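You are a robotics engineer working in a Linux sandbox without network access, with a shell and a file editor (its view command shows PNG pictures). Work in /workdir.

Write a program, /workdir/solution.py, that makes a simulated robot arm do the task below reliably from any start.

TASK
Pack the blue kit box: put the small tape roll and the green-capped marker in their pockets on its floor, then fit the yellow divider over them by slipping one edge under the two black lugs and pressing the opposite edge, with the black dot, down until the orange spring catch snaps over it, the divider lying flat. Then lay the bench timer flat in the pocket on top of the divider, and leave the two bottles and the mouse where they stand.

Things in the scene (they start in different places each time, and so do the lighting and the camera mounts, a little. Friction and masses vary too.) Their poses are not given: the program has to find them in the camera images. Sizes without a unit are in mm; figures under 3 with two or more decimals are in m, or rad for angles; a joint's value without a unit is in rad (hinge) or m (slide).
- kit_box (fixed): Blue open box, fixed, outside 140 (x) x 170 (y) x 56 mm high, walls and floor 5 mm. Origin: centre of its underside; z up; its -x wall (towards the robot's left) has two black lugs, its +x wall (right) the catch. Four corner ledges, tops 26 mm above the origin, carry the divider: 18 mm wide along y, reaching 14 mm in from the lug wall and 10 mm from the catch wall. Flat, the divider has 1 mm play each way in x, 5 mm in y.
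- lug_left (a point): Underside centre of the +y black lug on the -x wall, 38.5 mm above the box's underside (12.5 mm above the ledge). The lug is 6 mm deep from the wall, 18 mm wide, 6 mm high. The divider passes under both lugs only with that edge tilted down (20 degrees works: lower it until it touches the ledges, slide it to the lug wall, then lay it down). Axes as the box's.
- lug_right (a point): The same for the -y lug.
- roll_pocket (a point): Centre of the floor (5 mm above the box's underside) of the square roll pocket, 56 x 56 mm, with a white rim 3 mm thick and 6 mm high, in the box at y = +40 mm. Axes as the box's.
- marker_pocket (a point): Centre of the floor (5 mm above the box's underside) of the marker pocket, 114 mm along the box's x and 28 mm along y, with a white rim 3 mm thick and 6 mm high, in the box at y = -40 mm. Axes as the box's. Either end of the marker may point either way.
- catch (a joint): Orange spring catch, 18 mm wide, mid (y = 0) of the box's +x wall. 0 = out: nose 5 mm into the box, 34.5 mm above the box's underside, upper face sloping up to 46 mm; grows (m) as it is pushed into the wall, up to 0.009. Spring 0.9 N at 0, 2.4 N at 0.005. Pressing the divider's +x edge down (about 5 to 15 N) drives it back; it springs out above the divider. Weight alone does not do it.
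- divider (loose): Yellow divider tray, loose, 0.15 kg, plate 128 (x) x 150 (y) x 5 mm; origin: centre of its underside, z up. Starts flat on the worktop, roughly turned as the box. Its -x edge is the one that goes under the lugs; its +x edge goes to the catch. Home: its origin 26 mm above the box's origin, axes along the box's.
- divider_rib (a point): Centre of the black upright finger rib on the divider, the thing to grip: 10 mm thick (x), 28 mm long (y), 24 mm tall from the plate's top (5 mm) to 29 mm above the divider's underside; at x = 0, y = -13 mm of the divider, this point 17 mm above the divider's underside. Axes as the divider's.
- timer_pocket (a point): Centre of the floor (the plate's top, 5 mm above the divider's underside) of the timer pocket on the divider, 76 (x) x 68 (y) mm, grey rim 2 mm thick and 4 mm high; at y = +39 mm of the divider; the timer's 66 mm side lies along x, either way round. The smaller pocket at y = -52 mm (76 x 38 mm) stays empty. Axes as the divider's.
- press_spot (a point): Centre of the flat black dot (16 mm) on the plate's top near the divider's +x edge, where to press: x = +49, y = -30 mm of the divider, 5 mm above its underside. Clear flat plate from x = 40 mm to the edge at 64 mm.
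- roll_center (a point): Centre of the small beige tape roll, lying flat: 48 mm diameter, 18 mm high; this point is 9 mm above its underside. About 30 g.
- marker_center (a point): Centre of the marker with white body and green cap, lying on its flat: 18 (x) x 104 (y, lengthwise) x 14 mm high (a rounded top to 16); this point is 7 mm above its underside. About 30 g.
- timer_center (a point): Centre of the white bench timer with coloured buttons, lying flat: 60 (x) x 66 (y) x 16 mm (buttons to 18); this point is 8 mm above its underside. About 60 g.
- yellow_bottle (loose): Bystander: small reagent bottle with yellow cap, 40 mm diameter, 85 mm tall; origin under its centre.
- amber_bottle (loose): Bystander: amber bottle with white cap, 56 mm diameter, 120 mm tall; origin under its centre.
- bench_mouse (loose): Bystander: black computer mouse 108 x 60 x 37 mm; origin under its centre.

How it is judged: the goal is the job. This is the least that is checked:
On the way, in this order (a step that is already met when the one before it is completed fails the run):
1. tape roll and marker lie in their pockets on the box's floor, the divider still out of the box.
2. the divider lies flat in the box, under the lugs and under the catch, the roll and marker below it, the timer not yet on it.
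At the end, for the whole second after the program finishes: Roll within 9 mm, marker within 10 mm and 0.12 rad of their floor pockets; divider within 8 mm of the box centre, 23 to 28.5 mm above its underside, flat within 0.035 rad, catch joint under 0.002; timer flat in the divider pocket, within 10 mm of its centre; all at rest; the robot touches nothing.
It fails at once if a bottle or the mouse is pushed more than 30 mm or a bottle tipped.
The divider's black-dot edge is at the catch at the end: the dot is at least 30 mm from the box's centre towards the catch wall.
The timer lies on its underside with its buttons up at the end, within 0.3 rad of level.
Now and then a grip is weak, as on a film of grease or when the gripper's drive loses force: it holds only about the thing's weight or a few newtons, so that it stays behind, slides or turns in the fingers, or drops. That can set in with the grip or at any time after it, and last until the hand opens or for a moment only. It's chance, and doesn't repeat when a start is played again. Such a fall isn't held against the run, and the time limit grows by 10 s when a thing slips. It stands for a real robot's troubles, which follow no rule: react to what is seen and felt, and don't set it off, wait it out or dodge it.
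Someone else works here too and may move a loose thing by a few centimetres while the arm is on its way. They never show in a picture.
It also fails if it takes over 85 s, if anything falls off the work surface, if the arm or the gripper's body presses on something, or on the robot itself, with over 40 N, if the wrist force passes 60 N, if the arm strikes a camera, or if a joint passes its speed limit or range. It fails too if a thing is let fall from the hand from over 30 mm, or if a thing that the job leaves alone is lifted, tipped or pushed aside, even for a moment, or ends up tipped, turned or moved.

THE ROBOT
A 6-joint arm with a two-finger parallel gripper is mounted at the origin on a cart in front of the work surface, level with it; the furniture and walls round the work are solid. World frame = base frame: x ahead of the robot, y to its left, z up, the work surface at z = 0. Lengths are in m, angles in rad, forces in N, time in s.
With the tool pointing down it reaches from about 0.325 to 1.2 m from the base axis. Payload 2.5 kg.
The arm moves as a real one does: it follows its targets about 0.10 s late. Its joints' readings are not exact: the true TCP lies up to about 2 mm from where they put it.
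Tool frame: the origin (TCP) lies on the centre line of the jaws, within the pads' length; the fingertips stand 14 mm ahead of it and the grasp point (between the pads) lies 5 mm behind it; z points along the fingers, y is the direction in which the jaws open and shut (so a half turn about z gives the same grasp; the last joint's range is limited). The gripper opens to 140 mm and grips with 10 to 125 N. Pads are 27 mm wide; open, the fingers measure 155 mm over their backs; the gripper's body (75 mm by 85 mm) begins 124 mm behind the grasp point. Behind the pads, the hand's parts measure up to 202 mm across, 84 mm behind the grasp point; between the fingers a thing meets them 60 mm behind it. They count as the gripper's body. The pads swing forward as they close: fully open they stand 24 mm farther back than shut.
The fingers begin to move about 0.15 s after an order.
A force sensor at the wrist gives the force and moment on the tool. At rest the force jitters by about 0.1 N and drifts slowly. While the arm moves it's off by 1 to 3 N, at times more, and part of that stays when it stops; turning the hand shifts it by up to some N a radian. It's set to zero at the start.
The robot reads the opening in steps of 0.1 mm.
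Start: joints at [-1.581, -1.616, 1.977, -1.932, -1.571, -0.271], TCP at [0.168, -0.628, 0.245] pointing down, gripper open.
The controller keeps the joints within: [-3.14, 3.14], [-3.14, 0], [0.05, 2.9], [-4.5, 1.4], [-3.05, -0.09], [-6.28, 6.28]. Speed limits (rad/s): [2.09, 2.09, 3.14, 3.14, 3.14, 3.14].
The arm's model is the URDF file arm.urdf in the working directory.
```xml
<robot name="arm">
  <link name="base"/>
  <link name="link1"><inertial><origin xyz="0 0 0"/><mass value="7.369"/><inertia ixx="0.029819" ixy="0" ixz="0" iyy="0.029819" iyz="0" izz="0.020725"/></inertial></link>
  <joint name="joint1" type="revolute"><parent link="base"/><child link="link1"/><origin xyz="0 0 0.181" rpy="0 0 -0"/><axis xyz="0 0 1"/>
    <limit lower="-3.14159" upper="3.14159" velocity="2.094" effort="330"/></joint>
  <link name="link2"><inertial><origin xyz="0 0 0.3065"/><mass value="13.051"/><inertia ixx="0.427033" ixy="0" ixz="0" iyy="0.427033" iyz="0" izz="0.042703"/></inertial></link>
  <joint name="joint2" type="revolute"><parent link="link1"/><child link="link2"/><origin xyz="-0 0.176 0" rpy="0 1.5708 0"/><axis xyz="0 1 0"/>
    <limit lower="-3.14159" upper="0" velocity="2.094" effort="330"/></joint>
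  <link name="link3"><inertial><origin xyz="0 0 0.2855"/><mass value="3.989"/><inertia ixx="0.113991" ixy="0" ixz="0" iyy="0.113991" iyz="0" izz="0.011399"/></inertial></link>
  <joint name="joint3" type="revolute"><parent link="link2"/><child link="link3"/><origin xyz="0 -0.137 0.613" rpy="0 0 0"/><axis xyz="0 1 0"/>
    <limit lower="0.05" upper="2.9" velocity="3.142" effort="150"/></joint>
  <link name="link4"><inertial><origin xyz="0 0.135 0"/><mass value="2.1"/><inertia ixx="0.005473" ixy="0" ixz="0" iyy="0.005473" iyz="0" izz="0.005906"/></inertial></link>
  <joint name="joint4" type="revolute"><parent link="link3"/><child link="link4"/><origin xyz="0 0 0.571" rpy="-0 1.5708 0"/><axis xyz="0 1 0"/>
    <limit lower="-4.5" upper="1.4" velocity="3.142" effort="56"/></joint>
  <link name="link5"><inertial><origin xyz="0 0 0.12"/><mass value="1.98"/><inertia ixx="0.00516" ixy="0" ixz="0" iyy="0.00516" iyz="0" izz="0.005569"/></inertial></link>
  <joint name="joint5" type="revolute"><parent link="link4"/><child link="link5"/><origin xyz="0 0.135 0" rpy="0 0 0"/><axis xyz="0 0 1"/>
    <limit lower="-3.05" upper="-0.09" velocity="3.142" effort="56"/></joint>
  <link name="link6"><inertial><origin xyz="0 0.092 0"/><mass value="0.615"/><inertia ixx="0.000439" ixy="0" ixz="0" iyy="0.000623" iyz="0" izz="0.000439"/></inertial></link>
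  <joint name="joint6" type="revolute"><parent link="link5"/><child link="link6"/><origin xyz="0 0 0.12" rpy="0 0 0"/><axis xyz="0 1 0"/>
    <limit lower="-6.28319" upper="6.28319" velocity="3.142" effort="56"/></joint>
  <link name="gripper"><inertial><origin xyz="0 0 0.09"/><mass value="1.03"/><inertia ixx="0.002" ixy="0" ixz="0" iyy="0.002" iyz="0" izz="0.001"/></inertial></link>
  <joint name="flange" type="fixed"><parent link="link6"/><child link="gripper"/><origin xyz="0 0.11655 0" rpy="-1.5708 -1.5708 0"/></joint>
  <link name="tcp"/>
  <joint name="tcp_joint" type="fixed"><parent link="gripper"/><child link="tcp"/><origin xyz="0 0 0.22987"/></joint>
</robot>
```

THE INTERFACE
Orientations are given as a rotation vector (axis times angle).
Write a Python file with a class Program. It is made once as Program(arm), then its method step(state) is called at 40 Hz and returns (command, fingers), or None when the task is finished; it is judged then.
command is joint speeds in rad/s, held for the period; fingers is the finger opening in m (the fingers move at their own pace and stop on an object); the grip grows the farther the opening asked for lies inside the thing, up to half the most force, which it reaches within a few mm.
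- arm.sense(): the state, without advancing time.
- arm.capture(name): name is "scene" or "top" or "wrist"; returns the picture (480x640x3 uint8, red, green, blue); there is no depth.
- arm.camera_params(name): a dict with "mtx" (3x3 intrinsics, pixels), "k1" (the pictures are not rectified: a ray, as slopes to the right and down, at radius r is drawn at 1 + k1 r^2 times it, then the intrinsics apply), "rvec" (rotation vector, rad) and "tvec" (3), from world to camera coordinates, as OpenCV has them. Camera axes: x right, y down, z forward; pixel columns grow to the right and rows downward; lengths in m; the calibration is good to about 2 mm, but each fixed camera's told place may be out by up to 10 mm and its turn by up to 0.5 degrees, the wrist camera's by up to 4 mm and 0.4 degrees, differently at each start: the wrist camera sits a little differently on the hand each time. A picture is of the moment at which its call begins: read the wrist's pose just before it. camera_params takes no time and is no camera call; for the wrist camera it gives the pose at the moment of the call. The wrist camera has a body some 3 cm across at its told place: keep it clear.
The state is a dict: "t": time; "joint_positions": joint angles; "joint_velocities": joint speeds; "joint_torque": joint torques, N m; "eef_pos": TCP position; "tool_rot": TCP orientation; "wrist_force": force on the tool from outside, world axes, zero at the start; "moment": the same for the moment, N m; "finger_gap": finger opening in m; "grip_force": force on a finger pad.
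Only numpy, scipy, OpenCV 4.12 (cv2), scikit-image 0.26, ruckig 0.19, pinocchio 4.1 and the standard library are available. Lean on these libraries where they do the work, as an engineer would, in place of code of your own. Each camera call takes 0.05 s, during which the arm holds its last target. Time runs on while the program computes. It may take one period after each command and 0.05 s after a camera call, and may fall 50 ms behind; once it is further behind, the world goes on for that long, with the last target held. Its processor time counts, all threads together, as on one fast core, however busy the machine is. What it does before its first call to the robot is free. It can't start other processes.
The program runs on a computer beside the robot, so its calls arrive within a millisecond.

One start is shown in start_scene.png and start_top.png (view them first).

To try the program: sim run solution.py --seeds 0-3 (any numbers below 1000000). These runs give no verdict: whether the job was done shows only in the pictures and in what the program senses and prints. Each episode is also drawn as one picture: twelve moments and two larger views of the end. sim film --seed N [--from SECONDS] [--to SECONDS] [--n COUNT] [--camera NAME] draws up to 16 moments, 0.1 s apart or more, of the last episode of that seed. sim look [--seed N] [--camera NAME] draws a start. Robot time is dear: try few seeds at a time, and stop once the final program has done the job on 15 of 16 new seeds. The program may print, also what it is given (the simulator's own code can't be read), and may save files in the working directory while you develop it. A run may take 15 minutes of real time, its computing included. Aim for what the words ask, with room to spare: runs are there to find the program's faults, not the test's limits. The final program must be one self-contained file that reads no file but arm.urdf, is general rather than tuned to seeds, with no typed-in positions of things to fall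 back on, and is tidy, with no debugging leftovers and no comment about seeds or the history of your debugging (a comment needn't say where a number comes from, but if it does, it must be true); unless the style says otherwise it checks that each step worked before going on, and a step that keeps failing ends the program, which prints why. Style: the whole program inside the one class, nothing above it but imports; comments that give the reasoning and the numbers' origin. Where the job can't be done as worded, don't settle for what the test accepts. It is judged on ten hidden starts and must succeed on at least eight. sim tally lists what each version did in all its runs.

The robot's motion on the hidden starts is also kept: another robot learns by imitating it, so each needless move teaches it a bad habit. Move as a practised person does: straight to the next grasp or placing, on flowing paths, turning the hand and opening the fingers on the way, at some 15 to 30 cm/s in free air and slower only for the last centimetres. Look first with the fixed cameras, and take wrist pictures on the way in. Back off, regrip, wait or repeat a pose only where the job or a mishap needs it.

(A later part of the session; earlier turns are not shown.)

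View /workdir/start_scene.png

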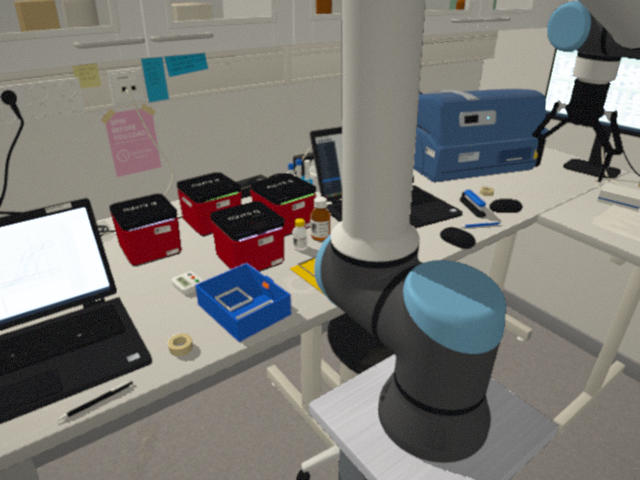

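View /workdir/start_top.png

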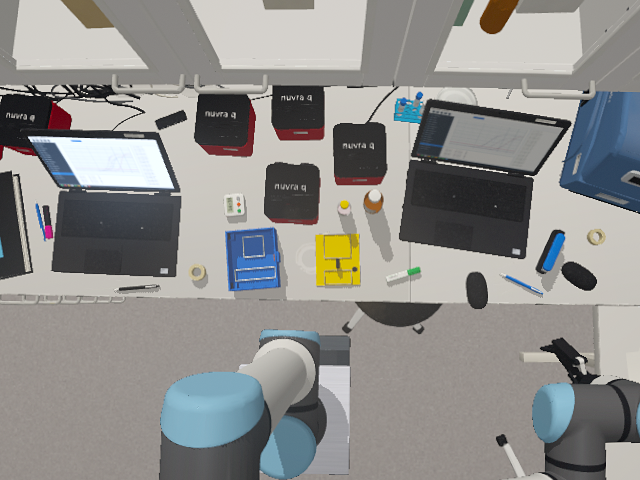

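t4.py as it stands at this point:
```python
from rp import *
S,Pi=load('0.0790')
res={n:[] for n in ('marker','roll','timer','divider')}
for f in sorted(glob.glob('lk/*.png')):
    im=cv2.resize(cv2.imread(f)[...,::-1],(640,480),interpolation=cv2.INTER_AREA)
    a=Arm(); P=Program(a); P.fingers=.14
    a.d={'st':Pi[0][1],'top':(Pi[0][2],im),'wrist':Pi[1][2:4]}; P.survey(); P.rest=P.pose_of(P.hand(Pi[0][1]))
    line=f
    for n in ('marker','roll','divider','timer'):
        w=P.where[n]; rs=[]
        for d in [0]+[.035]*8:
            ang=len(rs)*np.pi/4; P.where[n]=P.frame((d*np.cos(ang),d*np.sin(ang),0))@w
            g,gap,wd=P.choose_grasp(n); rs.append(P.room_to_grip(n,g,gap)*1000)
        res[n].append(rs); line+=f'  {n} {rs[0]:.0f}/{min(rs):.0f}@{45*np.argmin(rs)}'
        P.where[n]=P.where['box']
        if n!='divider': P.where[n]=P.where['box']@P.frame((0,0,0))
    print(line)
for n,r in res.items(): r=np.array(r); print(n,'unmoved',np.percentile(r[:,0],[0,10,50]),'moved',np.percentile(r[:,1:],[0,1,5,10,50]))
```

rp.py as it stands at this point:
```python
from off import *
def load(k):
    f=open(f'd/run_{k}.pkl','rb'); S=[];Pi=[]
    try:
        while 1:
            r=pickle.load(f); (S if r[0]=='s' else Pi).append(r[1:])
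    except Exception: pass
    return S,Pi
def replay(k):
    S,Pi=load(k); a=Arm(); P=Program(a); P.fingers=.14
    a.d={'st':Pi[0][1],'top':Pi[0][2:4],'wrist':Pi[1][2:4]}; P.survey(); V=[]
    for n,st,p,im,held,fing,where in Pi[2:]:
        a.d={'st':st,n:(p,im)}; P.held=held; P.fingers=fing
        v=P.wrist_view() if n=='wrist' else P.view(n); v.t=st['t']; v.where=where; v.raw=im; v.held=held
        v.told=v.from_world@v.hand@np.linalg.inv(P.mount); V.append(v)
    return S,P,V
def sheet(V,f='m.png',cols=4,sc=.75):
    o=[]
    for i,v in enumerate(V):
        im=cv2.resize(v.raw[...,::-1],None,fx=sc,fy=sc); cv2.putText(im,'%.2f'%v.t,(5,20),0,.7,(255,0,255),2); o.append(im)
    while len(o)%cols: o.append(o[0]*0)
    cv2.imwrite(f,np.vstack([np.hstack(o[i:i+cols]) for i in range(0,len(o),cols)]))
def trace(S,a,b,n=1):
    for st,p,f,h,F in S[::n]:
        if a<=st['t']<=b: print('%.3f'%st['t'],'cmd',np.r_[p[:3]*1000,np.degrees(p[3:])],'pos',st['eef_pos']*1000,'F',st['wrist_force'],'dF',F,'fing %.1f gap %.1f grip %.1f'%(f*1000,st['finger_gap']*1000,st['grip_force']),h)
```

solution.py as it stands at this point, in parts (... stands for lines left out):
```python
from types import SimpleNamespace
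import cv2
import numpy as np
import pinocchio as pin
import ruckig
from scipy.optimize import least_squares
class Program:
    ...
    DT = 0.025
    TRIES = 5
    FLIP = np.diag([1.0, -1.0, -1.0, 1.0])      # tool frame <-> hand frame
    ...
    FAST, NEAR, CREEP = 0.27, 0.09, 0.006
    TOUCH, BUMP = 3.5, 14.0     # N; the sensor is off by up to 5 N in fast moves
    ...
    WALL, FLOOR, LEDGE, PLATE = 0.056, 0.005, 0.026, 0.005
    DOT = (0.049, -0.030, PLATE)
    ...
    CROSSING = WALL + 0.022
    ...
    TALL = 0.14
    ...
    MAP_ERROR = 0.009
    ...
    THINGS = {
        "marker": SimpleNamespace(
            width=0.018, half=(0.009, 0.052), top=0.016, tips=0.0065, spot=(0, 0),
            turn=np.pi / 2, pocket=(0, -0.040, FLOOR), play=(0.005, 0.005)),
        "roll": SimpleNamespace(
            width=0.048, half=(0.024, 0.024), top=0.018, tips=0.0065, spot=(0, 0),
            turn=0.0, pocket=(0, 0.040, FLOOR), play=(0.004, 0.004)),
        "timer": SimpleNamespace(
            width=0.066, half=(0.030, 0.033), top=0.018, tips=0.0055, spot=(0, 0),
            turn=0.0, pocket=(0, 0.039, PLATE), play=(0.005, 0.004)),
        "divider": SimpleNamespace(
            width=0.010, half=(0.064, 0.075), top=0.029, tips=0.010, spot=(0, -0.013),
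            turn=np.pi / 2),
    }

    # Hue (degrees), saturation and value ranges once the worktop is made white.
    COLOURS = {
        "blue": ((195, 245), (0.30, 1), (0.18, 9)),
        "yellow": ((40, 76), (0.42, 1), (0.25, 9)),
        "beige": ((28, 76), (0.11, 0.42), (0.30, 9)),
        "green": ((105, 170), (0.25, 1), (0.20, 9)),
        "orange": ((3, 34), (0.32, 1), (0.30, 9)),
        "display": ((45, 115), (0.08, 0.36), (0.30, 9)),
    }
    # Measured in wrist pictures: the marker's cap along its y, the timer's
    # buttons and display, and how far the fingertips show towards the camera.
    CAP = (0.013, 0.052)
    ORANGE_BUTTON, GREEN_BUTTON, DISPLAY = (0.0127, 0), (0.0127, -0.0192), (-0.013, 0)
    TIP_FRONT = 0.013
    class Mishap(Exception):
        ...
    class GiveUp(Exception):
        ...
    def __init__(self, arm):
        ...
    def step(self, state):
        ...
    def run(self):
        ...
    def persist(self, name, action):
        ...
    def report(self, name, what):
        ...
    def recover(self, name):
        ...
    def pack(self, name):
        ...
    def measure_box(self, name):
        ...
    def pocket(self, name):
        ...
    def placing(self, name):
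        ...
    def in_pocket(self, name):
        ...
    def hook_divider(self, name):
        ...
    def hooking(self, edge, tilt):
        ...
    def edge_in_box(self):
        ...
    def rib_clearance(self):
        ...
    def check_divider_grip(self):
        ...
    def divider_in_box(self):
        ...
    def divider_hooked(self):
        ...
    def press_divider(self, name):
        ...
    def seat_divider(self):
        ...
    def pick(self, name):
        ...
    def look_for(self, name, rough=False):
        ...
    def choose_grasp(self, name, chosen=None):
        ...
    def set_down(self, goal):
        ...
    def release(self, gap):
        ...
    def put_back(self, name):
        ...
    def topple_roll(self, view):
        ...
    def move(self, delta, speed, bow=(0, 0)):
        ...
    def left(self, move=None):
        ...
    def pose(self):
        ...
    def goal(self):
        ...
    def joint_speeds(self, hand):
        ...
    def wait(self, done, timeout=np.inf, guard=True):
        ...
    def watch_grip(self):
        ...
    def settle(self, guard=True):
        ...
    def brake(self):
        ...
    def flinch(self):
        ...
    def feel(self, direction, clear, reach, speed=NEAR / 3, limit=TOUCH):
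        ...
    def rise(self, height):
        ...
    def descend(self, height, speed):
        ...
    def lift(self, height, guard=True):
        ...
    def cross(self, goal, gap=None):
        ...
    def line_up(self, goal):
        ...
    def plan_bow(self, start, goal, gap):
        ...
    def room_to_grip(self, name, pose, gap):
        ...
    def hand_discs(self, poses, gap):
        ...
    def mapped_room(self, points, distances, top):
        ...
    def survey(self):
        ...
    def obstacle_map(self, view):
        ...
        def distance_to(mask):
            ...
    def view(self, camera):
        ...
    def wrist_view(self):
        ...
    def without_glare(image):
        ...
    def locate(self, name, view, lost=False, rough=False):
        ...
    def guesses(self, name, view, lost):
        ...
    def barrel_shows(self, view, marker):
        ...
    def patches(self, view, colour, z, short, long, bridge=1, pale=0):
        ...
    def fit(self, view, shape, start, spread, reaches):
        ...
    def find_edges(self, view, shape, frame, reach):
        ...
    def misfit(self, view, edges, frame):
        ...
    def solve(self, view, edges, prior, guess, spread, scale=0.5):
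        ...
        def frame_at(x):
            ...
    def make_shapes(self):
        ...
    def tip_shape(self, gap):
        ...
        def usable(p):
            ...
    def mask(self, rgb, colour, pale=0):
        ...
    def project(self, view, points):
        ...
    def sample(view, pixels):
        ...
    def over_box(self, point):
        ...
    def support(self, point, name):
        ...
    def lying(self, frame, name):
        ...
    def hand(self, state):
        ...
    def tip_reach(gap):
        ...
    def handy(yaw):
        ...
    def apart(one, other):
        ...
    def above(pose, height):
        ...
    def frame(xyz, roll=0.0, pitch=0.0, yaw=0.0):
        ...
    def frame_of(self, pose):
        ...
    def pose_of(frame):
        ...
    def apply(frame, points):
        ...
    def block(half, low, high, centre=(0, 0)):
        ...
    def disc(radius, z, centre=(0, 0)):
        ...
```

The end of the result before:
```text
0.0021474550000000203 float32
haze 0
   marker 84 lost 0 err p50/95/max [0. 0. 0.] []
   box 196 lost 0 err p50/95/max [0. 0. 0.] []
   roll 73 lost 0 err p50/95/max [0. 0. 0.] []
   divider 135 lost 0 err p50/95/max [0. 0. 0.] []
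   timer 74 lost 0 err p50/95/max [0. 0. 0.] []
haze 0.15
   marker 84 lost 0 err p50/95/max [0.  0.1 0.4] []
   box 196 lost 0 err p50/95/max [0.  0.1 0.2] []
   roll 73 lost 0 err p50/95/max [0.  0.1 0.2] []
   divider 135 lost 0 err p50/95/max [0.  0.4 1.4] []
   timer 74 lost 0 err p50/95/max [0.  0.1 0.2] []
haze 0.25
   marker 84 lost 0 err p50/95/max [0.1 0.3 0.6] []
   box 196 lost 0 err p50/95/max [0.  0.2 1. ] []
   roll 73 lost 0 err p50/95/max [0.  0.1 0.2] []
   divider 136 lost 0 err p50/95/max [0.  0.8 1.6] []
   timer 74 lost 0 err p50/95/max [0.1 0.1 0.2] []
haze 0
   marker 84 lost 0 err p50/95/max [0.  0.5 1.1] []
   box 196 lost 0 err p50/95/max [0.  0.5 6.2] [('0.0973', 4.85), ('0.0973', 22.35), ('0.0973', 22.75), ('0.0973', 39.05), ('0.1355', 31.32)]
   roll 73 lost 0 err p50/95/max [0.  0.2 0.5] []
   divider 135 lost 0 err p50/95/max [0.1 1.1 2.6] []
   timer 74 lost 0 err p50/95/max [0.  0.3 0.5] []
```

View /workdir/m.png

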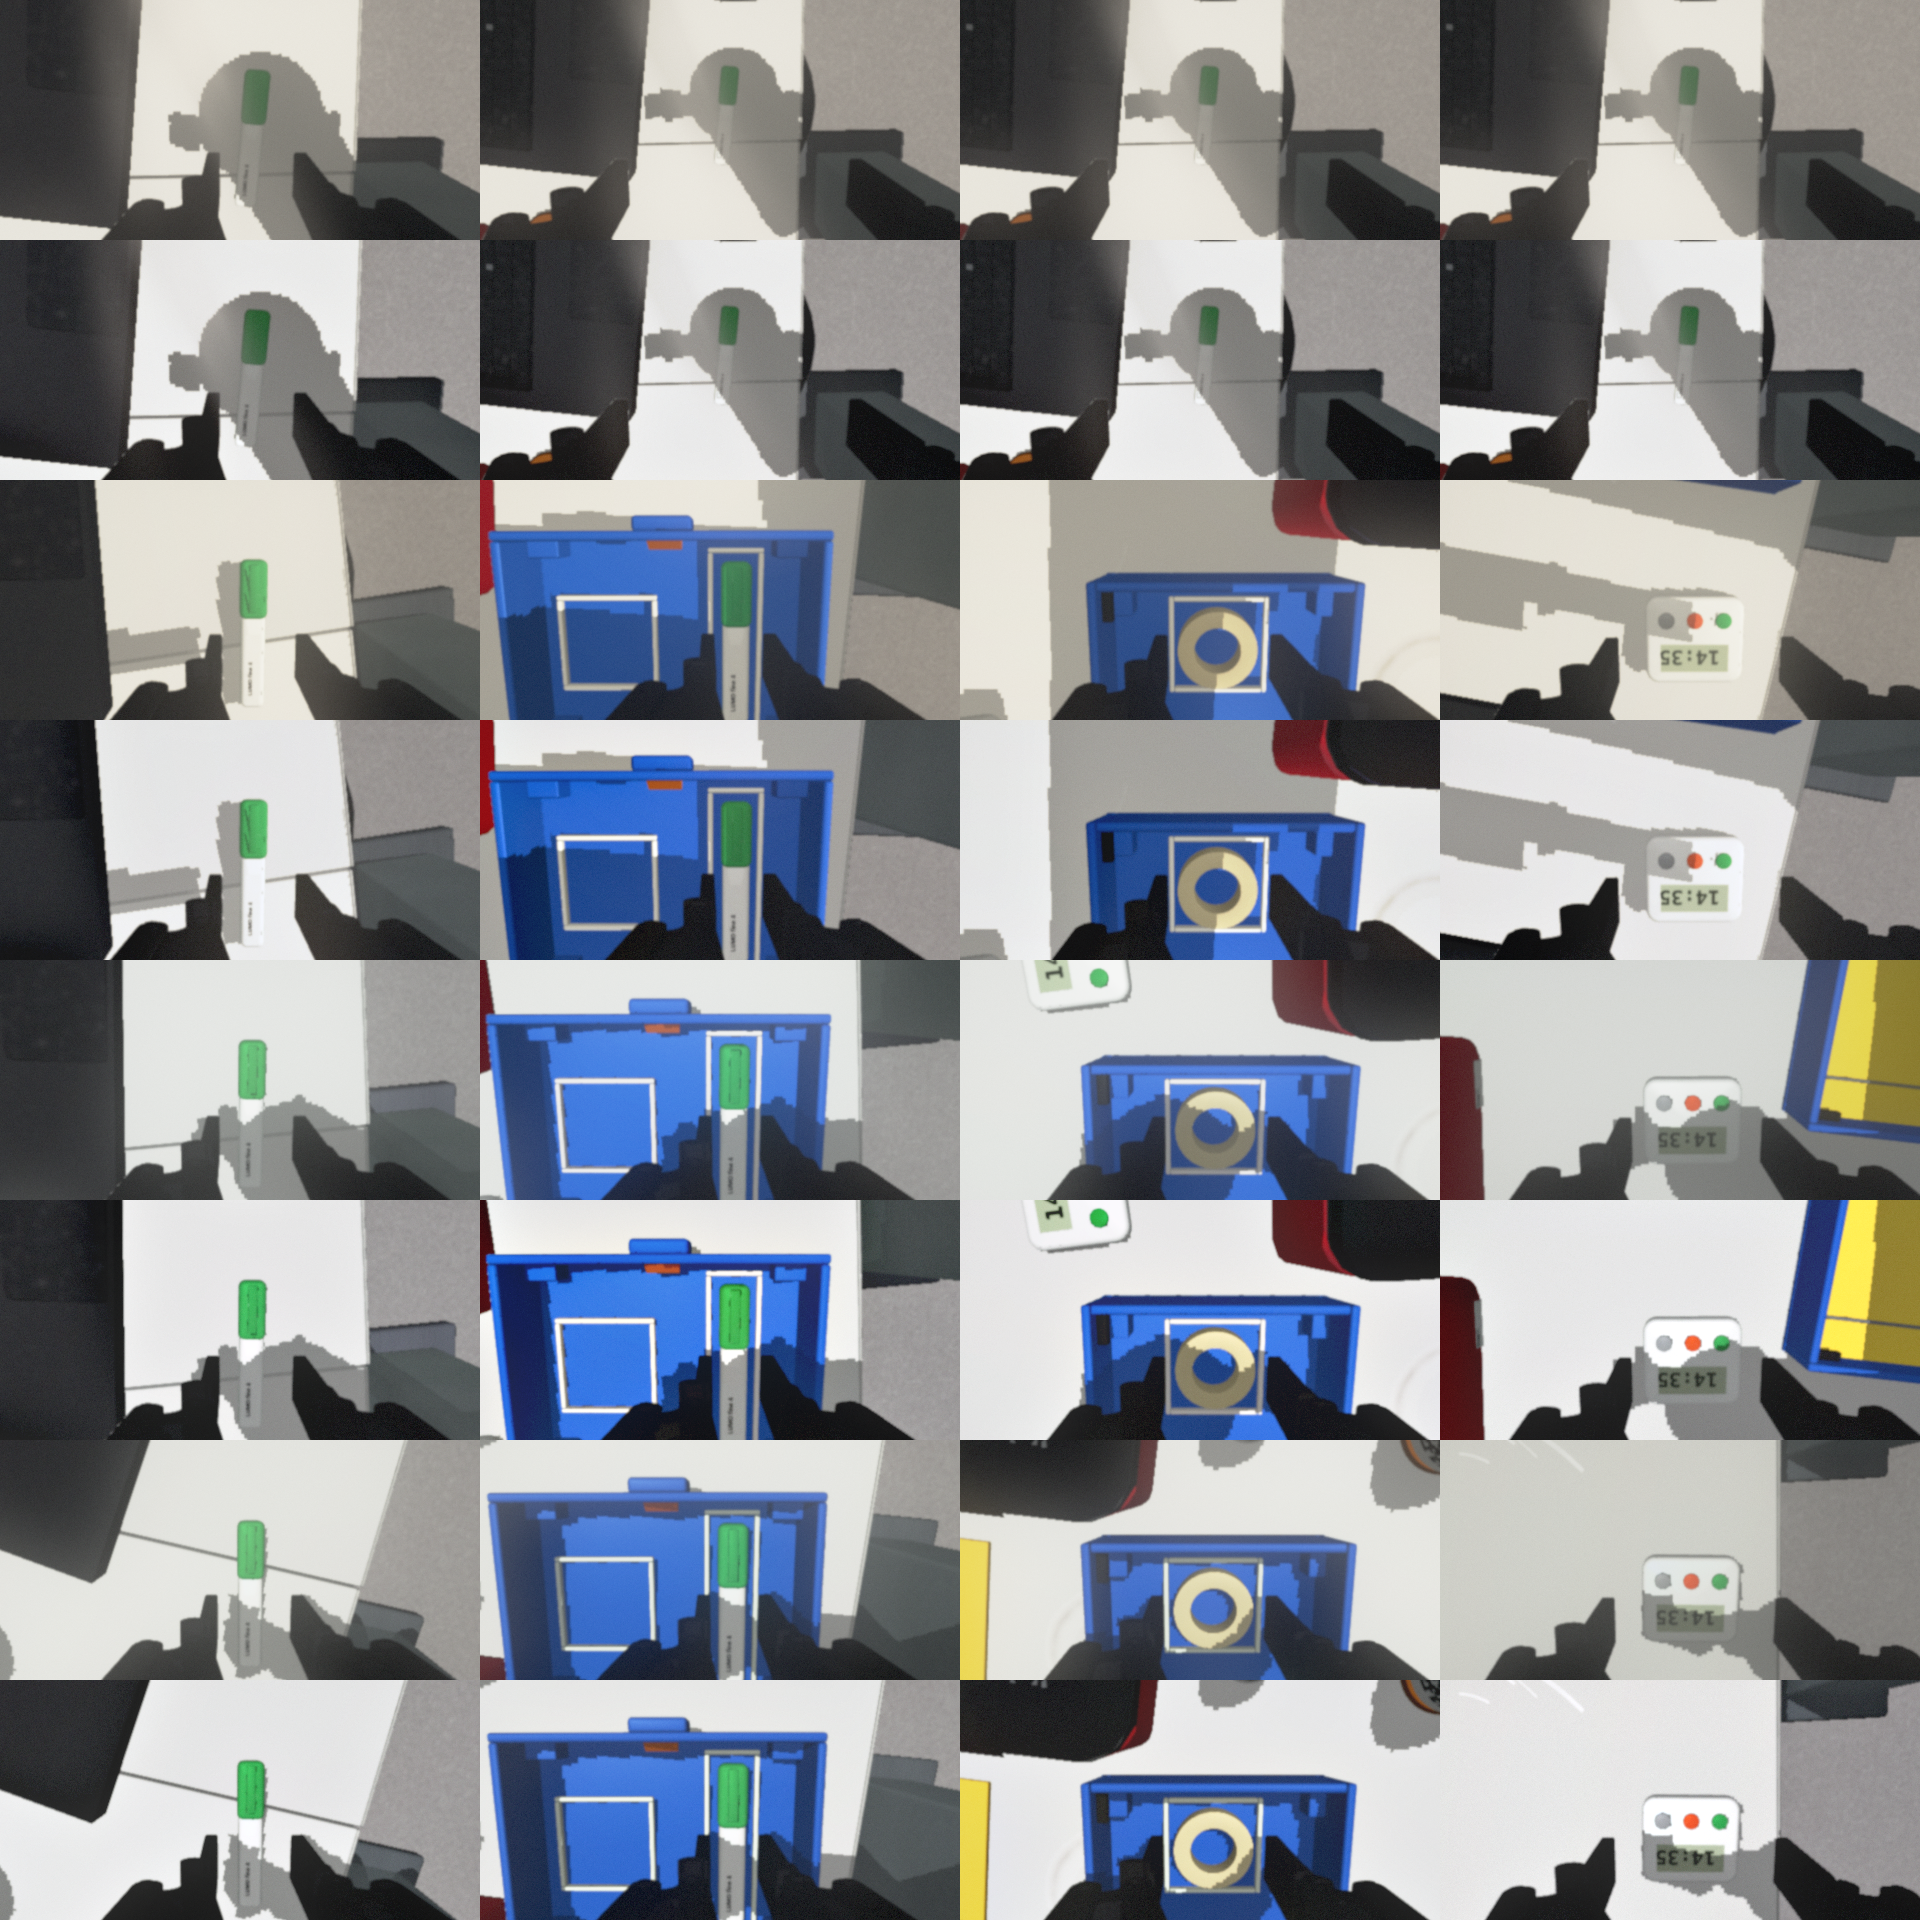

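```bash
cd /workdir && python - <<'E'
import pickle,numpy as np
np.set_printoptions(precision=1,suppress=True,linewidth=200)
A=pickle.load(open('b0.pkl','rb'));B=pickle.load(open('b1.pkl','rb'))
for a,b in zip(A,B):
    for x,y in zip(a[0],b[0]):
        if x[0] in('0.0973',) and x[2]=='box' or x[2]=='divider' and np.linalg.norm((x[4]-y[4])[:3])>1.2: print(x,y[3:])
E
python t4.py > a1.txt; sed -i 's/"green": ((105, 170), (0.25, 1)/"green": ((105, 170), (0.18, 1)/' solution.py; python t4.py > a2.txt; diff a1.txt a2.txt | head -30;  OMP_NUM_THREADS=1 python t8.py b2.pkl b1.pkl | head -6
```

```text
('0.0916', 32.33, 'divider', True, array([ 459.1, -114.7,   26.2,    2. ,    0.9,  -84.7])) (True, array([ 458.8, -114.5,   27.8,    0.5,    2. ,  -85. ]))
('0.0973', 4.85, 'box', True, array([459.6, -95.1,   0. ,   0. ,   0. , -86. ])) (True, array([ 459.9, -100.6,    0. ,    0. ,    0. ,  -85.9]))
('0.0973', 5.55, 'box', True, array([ 460.2, -102.3,    0. ,    0. ,    0. ,  -86. ])) (True, array([ 460. , -102.2,    0. ,    0. ,    0. ,  -86. ]))
('0.0973', 5.6, 'box', True, array([ 460.2, -102.3,    0. ,    0. ,    0. ,  -86. ])) (True, array([ 460. , -102.2,    0. ,    0. ,    0. ,  -86. ]))
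('0.0973', 6.03, 'box', True, array([ 460.2, -102.1,    0. ,    0. ,    0. ,  -86. ])) (True, array([ 460. , -102. ,    0. ,    0. ,    0. ,  -86.1]))
('0.0973', 7.4, 'box', True, array([ 460.3, -102.1,    0. ,    0. ,    0. ,  -86. ])) (True, array([ 460.1, -102. ,    0. ,    0. ,    0. ,  -86. ]))
('0.0973', 7.88, 'box', True, array([ 460.1, -102.2,    0. ,    0. ,    0. ,  -86.1])) (True, array([ 460. , -102.1,    0. ,    0. ,    0. ,  -86.1]))
('0.0973', 9.7, 'box', True, array([ 460.3, -102.1,    0. ,    0. ,    0. ,  -86. ])) (True, array([ 460.1, -102. ,    0. ,    0. ,    0. ,  -86. ]))
('0.0973', 17.6, 'box', True, array([ 459.7, -102.8,    0. ,    0. ,    0. ,  -86.2])) (True, array([ 459.9, -102.7,    0. ,    0. ,    0. ,  -86.2]))
('0.0973', 21.55, 'box', False, array([ 459.7, -102.8,    0. ,    0. ,    0. ,  -86.2])) (False, array([ 459.7, -102.8,    0. ,    0. ,    0. ,  -86.2]))
('0.0973', 22.35, 'box', True, array([ 461.6, -109. ,    0. ,    0. ,    0. ,  -86.1])) (True, array([ 460.2, -103. ,    0. ,    0. ,    0. ,  -86.1]))
('0.0973', 22.35, 'divider', True, array([ 462.6, -100.7,   44.6,    8.1,   -3. ,  -86.1])) (True, array([ 463.5, -100.4,   43.6,   11.7,   -1.7,  -85.5]))
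('0.0973', 22.75, 'box', True, array([ 461.6, -108.9,    0. ,    0. ,    0. ,  -86. ])) (True, array([ 460.1, -103. ,    0. ,    0. ,    0. ,  -86.1]))
('0.0973', 23.52, 'box', True, array([ 459.3, -102.1,    0. ,    0. ,    0. ,  -86.1])) (True, array([ 459.4, -102.1,    0. ,    0. ,    0. ,  -86.2]))
('0.0973', 25.62, 'box', True, array([ 459.7, -103.6,    0. ,    0. ,    0. ,  -86.1])) (True, array([ 459.8, -103.3,    0. ,    0. ,    0. ,  -86.1]))
('0.0973', 29.25, 'box', True, array([ 459.8, -103.1,    0. ,    0. ,    0. ,  -86.1])) (True, array([ 459.8, -103. ,    0. ,    0. ,    0. ,  -86.1]))
('0.0973', 31.85, 'box', True, array([ 459.7, -102.6,    0. ,    0. ,    0. ,  -86.1])) (True, array([ 459.8, -102.5,    0. ,    0. ,    0. ,  -86.1]))
('0.0973', 39.05, 'box', True, array([ 454.8, -103.2,    0. ,    0. ,    0. ,  -86.2])) (True, array([ 460. , -102.7,    0. ,    0. ,    0. ,  -86.2]))
('0.0973', 39.05, 'divider', True, array([ 459.9, -102.6,   26.1,    0.9,    0.4,  -85.7])) (True, array([ 460. , -102.2,   27.6,    0.2,    0.9,  -85.9]))
('0.1142', 35.44, 'divider', True, array([451.8, 118. ,  28.4,   0.8,  -1.6, -96.4])) (True, array([451.6, 118. ,  26.9,   0.7,  -0.7, -96.3]))
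('0.1355', 24.23, 'divider', True, array([ 461. , -106.3,   25.8,    0.3,   -1.2,  -84.5])) (True, array([ 461. , -106.1,   27.6,    0.2,   -1.8,  -84.4]))
('0.1355', 31.32, 'divider', True, array([ 461.1, -106.3,   25.7,    1.6,    1.8,  -84.3])) (True, array([ 461.2, -106.1,   28.2,    0.1,    1.4,  -84.3]))
('0.1499', 15.35, 'divider', False, array([ 460.2, -128.8,    0. ,    0. ,    0. ,  -84.2])) (True, array([ 462.5, -116. ,    0. ,    0. ,    0. ,  -84.4]))
2,4c2,4
< lk/101.png  marker 22/-4@180  roll 35/25@270  divider 88/52@360  timer 56/20@90
< lk/102.png  marker 35/5@180  roll 24/7@225  divider 91/55@360  timer 47/12@270
< lk/103.png  marker 49/14@180  roll 38/29@45  divider 93/60@360  timer 55/19@270
---
> lk/101.png  marker 22/-4@180  roll 35/25@270  divider 88/52@360  timer 54/21@90
> lk/102.png  marker 32/5@180  roll 24/7@225  divider 91/55@360  timer 47/12@270
> lk/103.png  marker 50/14@180  roll 38/29@45  divider 93/60@360  timer 55/19@270
10c10
< lk/109.png  marker 26/-1@180  roll 40/15@90  divider 96/60@360  timer 58/22@270
---
> lk/109.png  marker 26/-1@180  roll 40/15@90  divider 96/60@360  timer 52/16@270
12c12
< lk/111.png  marker 42/6@180  roll 42/25@225  divider 96/60@180  timer 50/17@90
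---
> lk/111.png  marker 35/8@180  roll 42/25@225  divider 96/60@180  timer 50/17@90
14,15c14,15
< lk/113.png  marker 22/-5@180  roll 44/11@270  divider 89/53@360  timer 50/14@90
< lk/114.png  marker 28/3@180  roll 43/34@270  divider 91/55@360  timer 62/26@90
---
> lk/113.png  marker 22/-5@180  roll 44/11@270  divider 89/53@360  timer 53/17@90
> lk/114.png  marker 28/4@180  roll 43/34@270  divider 91/55@360  timer 62/26@90
17,22c17,22
< lk/116.png  marker 50/14@180  roll 39/18@270  divider 96/61@180  timer 48/15@270
< lk/117.png  marker 43/10@180  roll 38/19@90  divider 88/55@180  timer 8/-14@225
< lk/118.png  marker 32/5@135  roll 39/25@270  divider 85/49@360  timer 56/23@90
< lk/119.png  marker 35/8@180  roll 17/1@225  divider 87/54@180  timer 51/16@270
< lk/120.png  marker 26/-1@180  roll 18/-1@225  divider 93/57@360  timer 70/41@270
< lk/121.png  marker 33/6@135  roll 27/3@225  divider 87/54@360  timer 53/17@90
---
haze 0
   marker 84 lost 0 err p50/95/max [0.1 0.4 0.6] []
   box 196 lost 0 err p50/95/max [0. 0. 0.] []
   roll 73 lost 0 err p50/95/max [0. 0. 0.] []
   divider 135 lost 0 err p50/95/max [0. 0. 0.] []
   timer 74 lost 0 err p50/95/max [0. 0. 0.] []
```

```bash
cd /workdir && cat > t11.py <<'E'
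from rp import *
S,Pi=load('0.0790'); D=[]
for f in sorted(glob.glob('lk/*.png')):
    im=cv2.imread(f)[...,::-1].copy(); r=[]
    for s in (.25,.18):
        Program.COLOURS['green']=((105,170),(s,1),(.2,9))
        a=Arm(); P=Program(a); P.fingers=.14
        a.d={'st':Pi[0][1],'top':(Pi[0][2],im),'wrist':Pi[1][2:4]}; P.survey(); r.append(np.r_[mm(P,P.where['marker'])[[0,1,5]],mm(P,P.where['timer'])[[0,1,5]]])
    d=r[1]-r[0]; d[[2,5]]=(d[[2,5]]+180)%360-180; D.append(d)
print(np.abs(D).max(0),np.abs(D).mean(0))
E
python t11.py; sim run solution.py --seeds 2000
```

```text
[ 5.9  1.7 10.4  1.   0.3  4.5] [0.8 0.3 1.3 0.2 0.  1. ]
seed 2000: ran (41.25 s)
  peaks (forces smoothed over 0.04 s; joint_speed as a share of its limit): {'wrist_N': 20.43, 'joint_speed': 0.64}; upsets: ['roll was moved 18 mm at 8.8 s']
  printed:
    11.6 s, roll: it has slipped out of the fingers
    33.2 s, timer: it has slipped out of the fingers
seed 2000 drawn, picture: /workdir/pics/film_78_2000.png
1 run
```

```bash
cd /workdir && sim run solution.py --seeds 3000-3007
```

```text
seed 3000: ran (34.53 s, 0.05 s of it while the program computed)
  peaks (forces smoothed over 0.04 s; joint_speed as a share of its limit): {'wrist_N': 19.53, 'joint_speed': 0.46}; upsets: ['roll was moved 17 mm at 8.1 s']
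seed 3001: ran (34.07 s, 0.07 s of it while the program computed)
  peaks (forces smoothed over 0.04 s; joint_speed as a share of its limit): {'wrist_N': 20.74, 'joint_speed': 0.51}
seed 3002: ran (33.9 s, 0.05 s of it while the program computed)
  peaks (forces smoothed over 0.04 s; joint_speed as a share of its limit): {'wrist_N': 20.43, 'joint_speed': 0.49}
seed 3003: ran (32.28 s, 0.06 s of it while the program computed)
  peaks (forces smoothed over 0.04 s; joint_speed as a share of its limit): {'wrist_N': 18.69, 'joint_speed': 0.64}
seed 3004: ran (32.67 s)
  peaks (forces smoothed over 0.04 s; joint_speed as a share of its limit): {'wrist_N': 19.18, 'joint_speed': 0.61}
seed 3005: ran (34.13 s, 0.05 s of it while the program computed)
  peaks (forces smoothed over 0.04 s; joint_speed as a share of its limit): {'wrist_N': 20.79, 'joint_speed': 0.58}; upsets: ['roll was moved 35 mm at 8.2 s']
seed 3006: ran (34.4 s)
  peaks (forces smoothed over 0.04 s; joint_speed as a share of its limit): {'wrist_N': 20.17, 'joint_speed': 0.52}; upsets: ['roll was moved 27 mm at 7.9 s']
seed 3007: ran (36.7 s, 0.07 s of it while the program computed)
  peaks (forces smoothed over 0.04 s; joint_speed as a share of its limit): {'wrist_N': 19.29, 'joint_speed': 0.56}; upsets: ['roll was moved 22 mm at 10.9 s']
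  printed:
    3.8 s, marker: it has slipped out of the fingers
seed 3000 drawn, picture: /workdir/pics/film_86_3000.png
seed 3001 drawn, picture: /workdir/pics/film_86_3001.png
seed 3002 drawn, picture: /workdir/pics/film_86_3002.png
seed 3003 drawn, picture: /workdir/pics/film_86_3003.png
seed 3004 drawn, picture: /workdir/pics/film_86_3004.png
seed 3005 drawn, picture: /workdir/pics/film_86_3005.png
seed 3006 drawn, picture: /workdir/pics/film_86_3006.png
seed 3007 drawn, picture: /workdir/pics/film_86_3007.png
8 run
```

```bash
cd /workdir && sim run solution.py --seeds 3008-3015
```

```text
seed 3008: ran (33.02 s, 0.07 s of it while the program computed)
  peaks (forces smoothed over 0.04 s; joint_speed as a share of its limit): {'wrist_N': 19.96, 'joint_speed': 0.62}; upsets: ['roll was moved 26 mm at 5.6 s']
seed 3009: ran (32.02 s, 0.05 s of it while the program computed)
  peaks (forces smoothed over 0.04 s; joint_speed as a share of its limit): {'wrist_N': 20.92, 'joint_speed': 0.65}; upsets: ['roll was moved 21 mm at 5.4 s']
seed 3010: ran (34.08 s)
  peaks (forces smoothed over 0.04 s; joint_speed as a share of its limit): {'wrist_N': 20.94, 'joint_speed': 0.48}; upsets: ['roll was moved 18 mm at 7.8 s']
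seed 3011: ran (32.9 s, 0.05 s of it while the program computed)
  peaks (forces smoothed over 0.04 s; joint_speed as a share of its limit): {'wrist_N': 19.14, 'joint_speed': 0.68}; upsets: ['roll was moved 27 mm at 5.6 s']
seed 3012: ran (33.82 s)
  peaks (forces smoothed over 0.04 s; joint_speed as a share of its limit): {'wrist_N': 22.48, 'joint_speed': 0.57}
seed 3013: ran (34.43 s)
  peaks (forces smoothed over 0.04 s; joint_speed as a share of its limit): {'wrist_N': 20.99, 'joint_speed': 0.5}
seed 3014: ran (34.58 s)
  peaks (forces smoothed over 0.04 s; joint_speed as a share of its limit): {'wrist_N': 19.17, 'joint_speed': 0.57}; upsets: ['roll was moved 22 mm at 8.6 s']
seed 3015: ran (33.67 s)
  peaks (forces smoothed over 0.04 s; joint_speed as a share of its limit): {'wrist_N': 20.69, 'joint_speed': 0.51}; upsets: ['roll was moved 17 mm at 7.9 s']
seed 3008 drawn, picture: /workdir/pics/film_94_3008.png
seed 3009 drawn, picture: /workdir/pics/film_94_3009.png
seed 3010 drawn, picture: /workdir/pics/film_94_3010.png
seed 3011 drawn, picture: /workdir/pics/film_94_3011.png
seed 3012 drawn, picture: /workdir/pics/film_94_3012.png
seed 3013 drawn, picture: /workdir/pics/film_94_3013.png
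seed 3014 drawn, picture: /workdir/pics/film_94_3014.png
seed 3015 drawn, picture: /workdir/pics/film_94_3015.png
8 run
```

```bash
cd /workdir && python - <<'E'
import cv2,glob,numpy as np
w=[];t=[]
for s in range(3000,3016):
    im=cv2.imread(sorted(glob.glob(f'pics/film_*_{s}.png'))[-1]); a=im[675:,:600][40:400,60:540].copy(); cv2.putText(a,str(s),(5,25),0,.8,(255,0,255),2); w.append(a)
    t.append(cv2.resize(im[675:,600:],(480,360),interpolation=cv2.INTER_AREA))
for n,o in (('m.png',w),('m2.png',t)): cv2.imwrite(n,np.vstack([np.hstack(o[i:i+4]) for i in range(0,16,4)]))
E
sim tally | tail -5; grep -n -i "seed\|debug\|TODO" solution.py; awk 'length>120' solution.py | wc -l; python -m pyflakes solution.py 2>&1 | head
```

View /workdir/m.png

```text
version 17, solution.py: 8 runs, on seeds 1000-1007; peak wrist force 66 N, highest fall 1 mm, largest shift of a thing to be left alone 0 mm
version 18, dev.py: 1 runs, on seeds 1000; peak wrist force 66 N, highest fall 0 mm, largest shift of a thing to be left alone 0 mm
version 19, dev.py: 2 runs, on seeds 1000,2000; peak wrist force 18 N, highest fall 0 mm, largest shift of a thing to be left alone 0 mm
version 20, solution.py: 8 runs, on seeds 2000-2007; peak wrist force 21 N, highest fall 25 mm, largest shift of a thing to be left alone 0 mm
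version 21, solution.py as it stands: 17 runs, on seeds 2000,3000-3015; peak wrist force 22 N, highest fall 40 mm, largest shift of a thing to be left alone 0 mm
0
```

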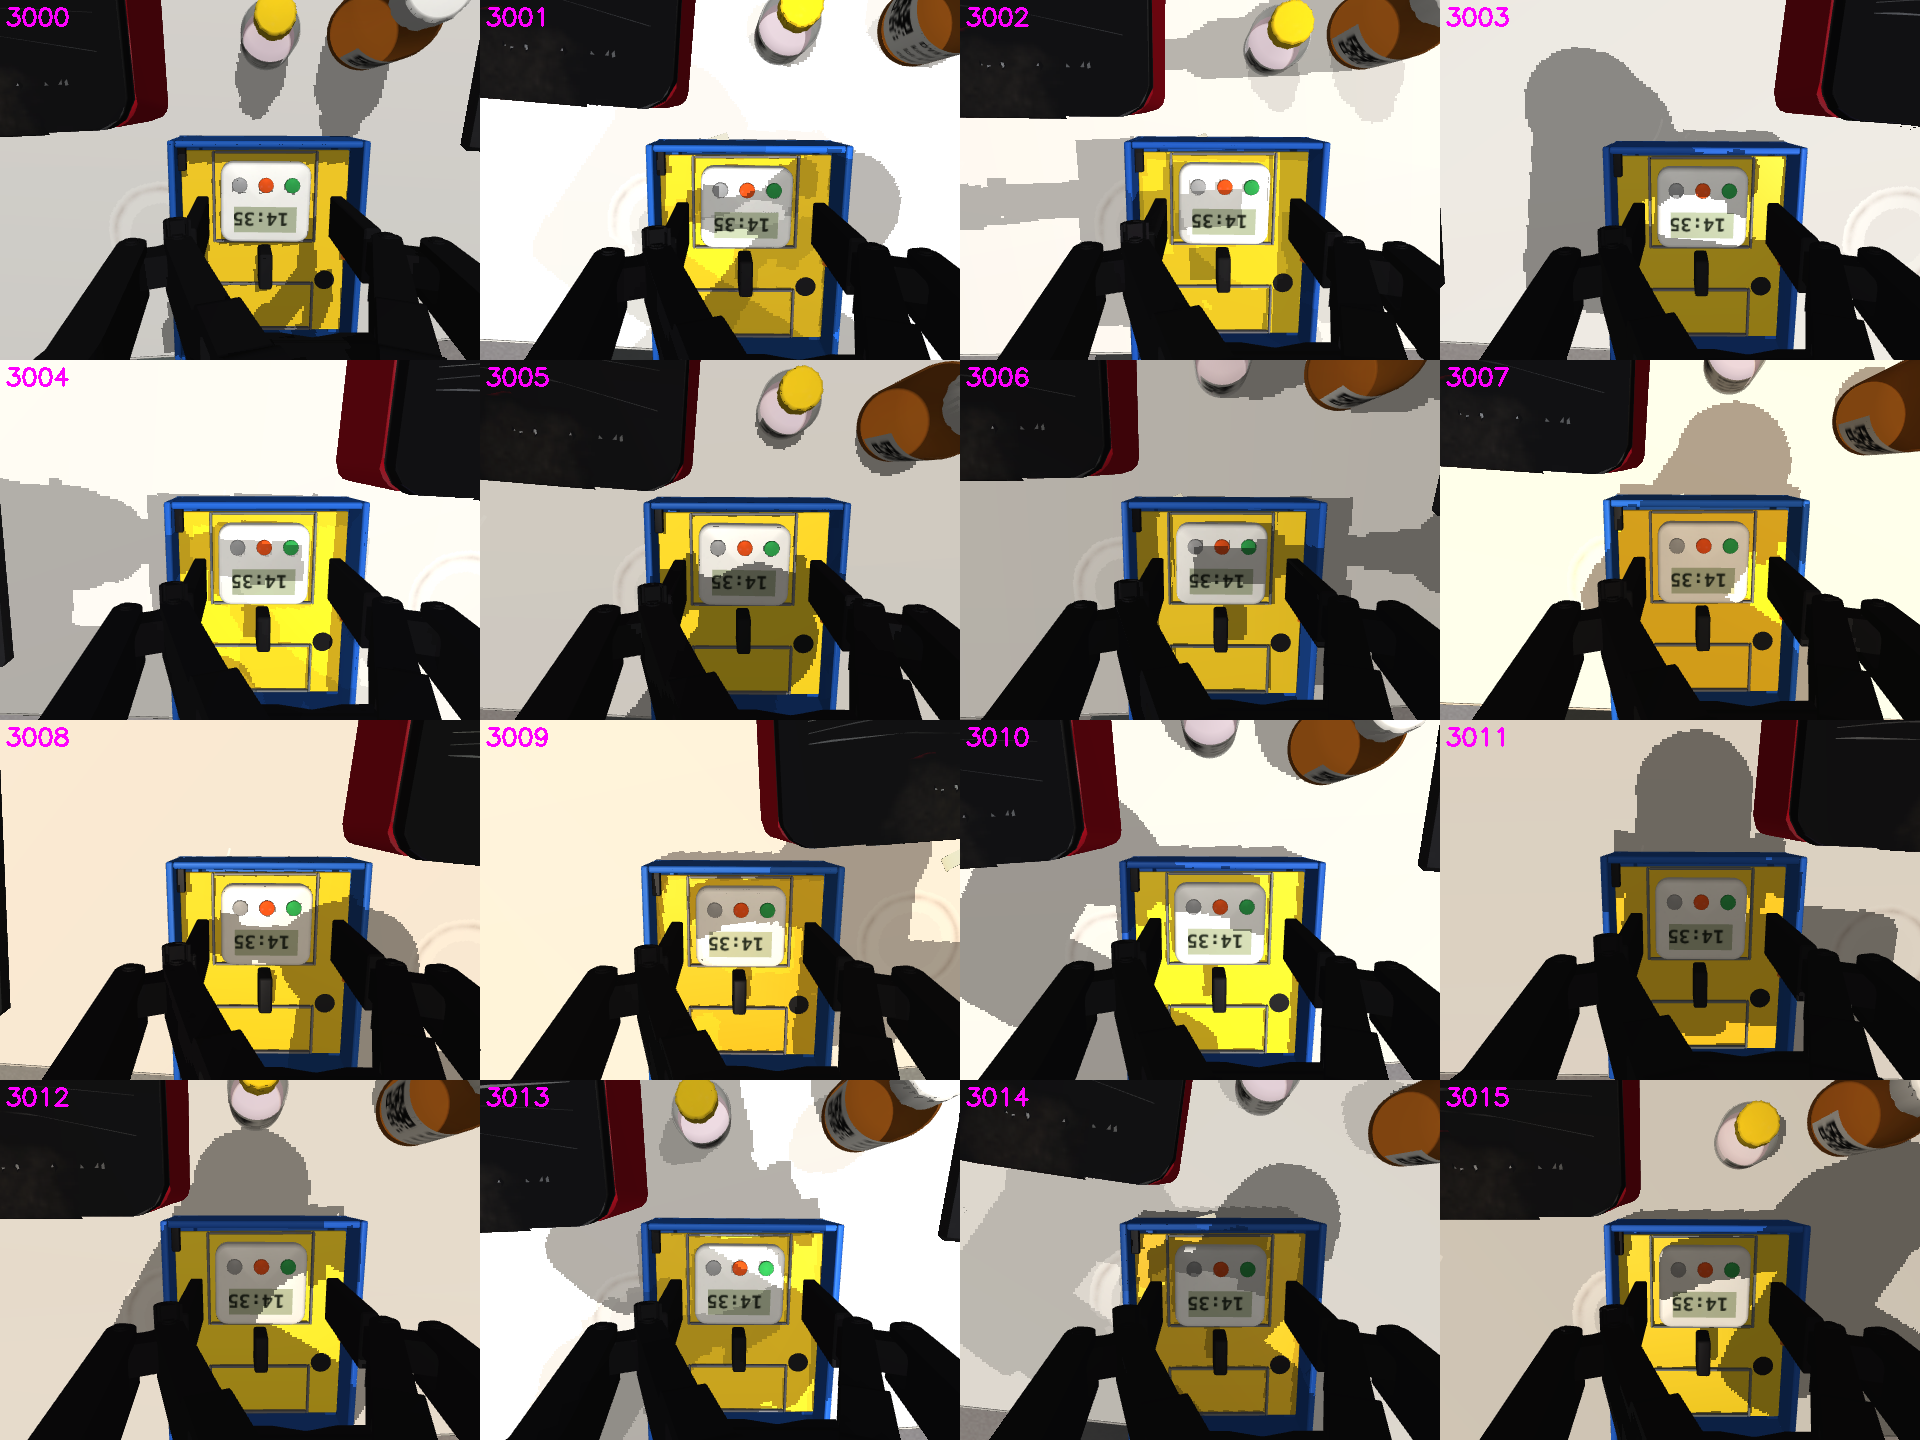

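```bash
cd /workdir && sim film --seed 3012 --from 21.5 --to 26.5 --n 12 --camera wrist | tee o.txt; cp $(awk '{print $2}' o.txt) m.png
```

View /workdir/m.png

```text
picture: /workdir/pics/part_3_3012.png
```

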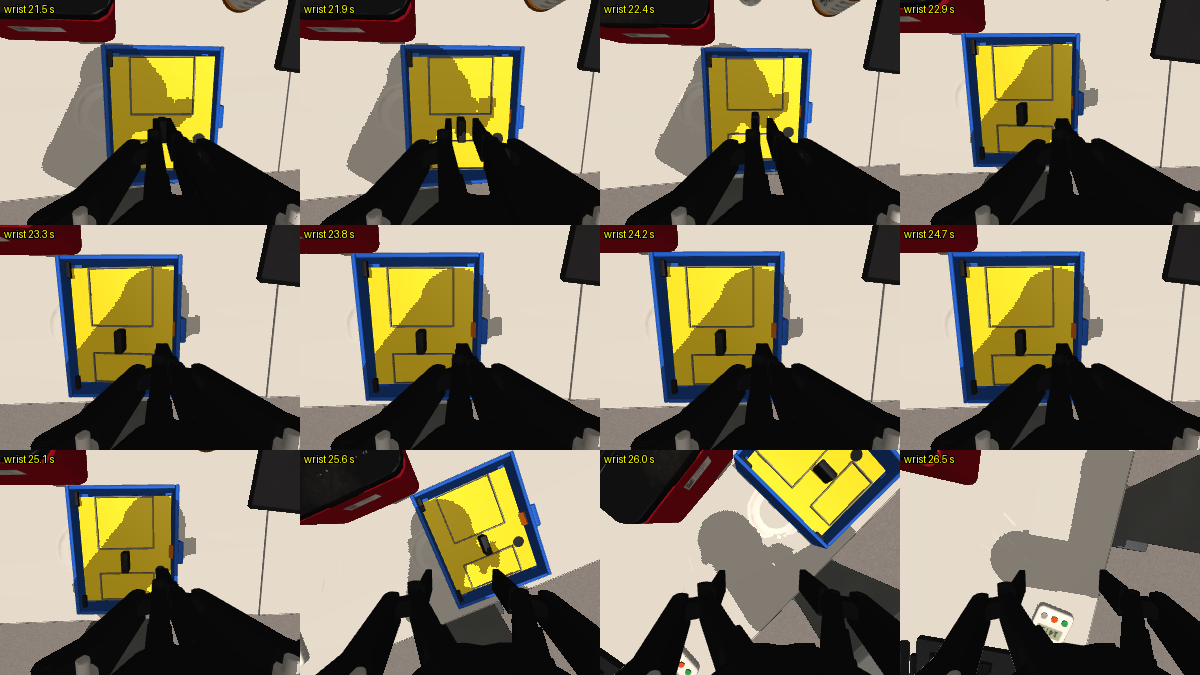

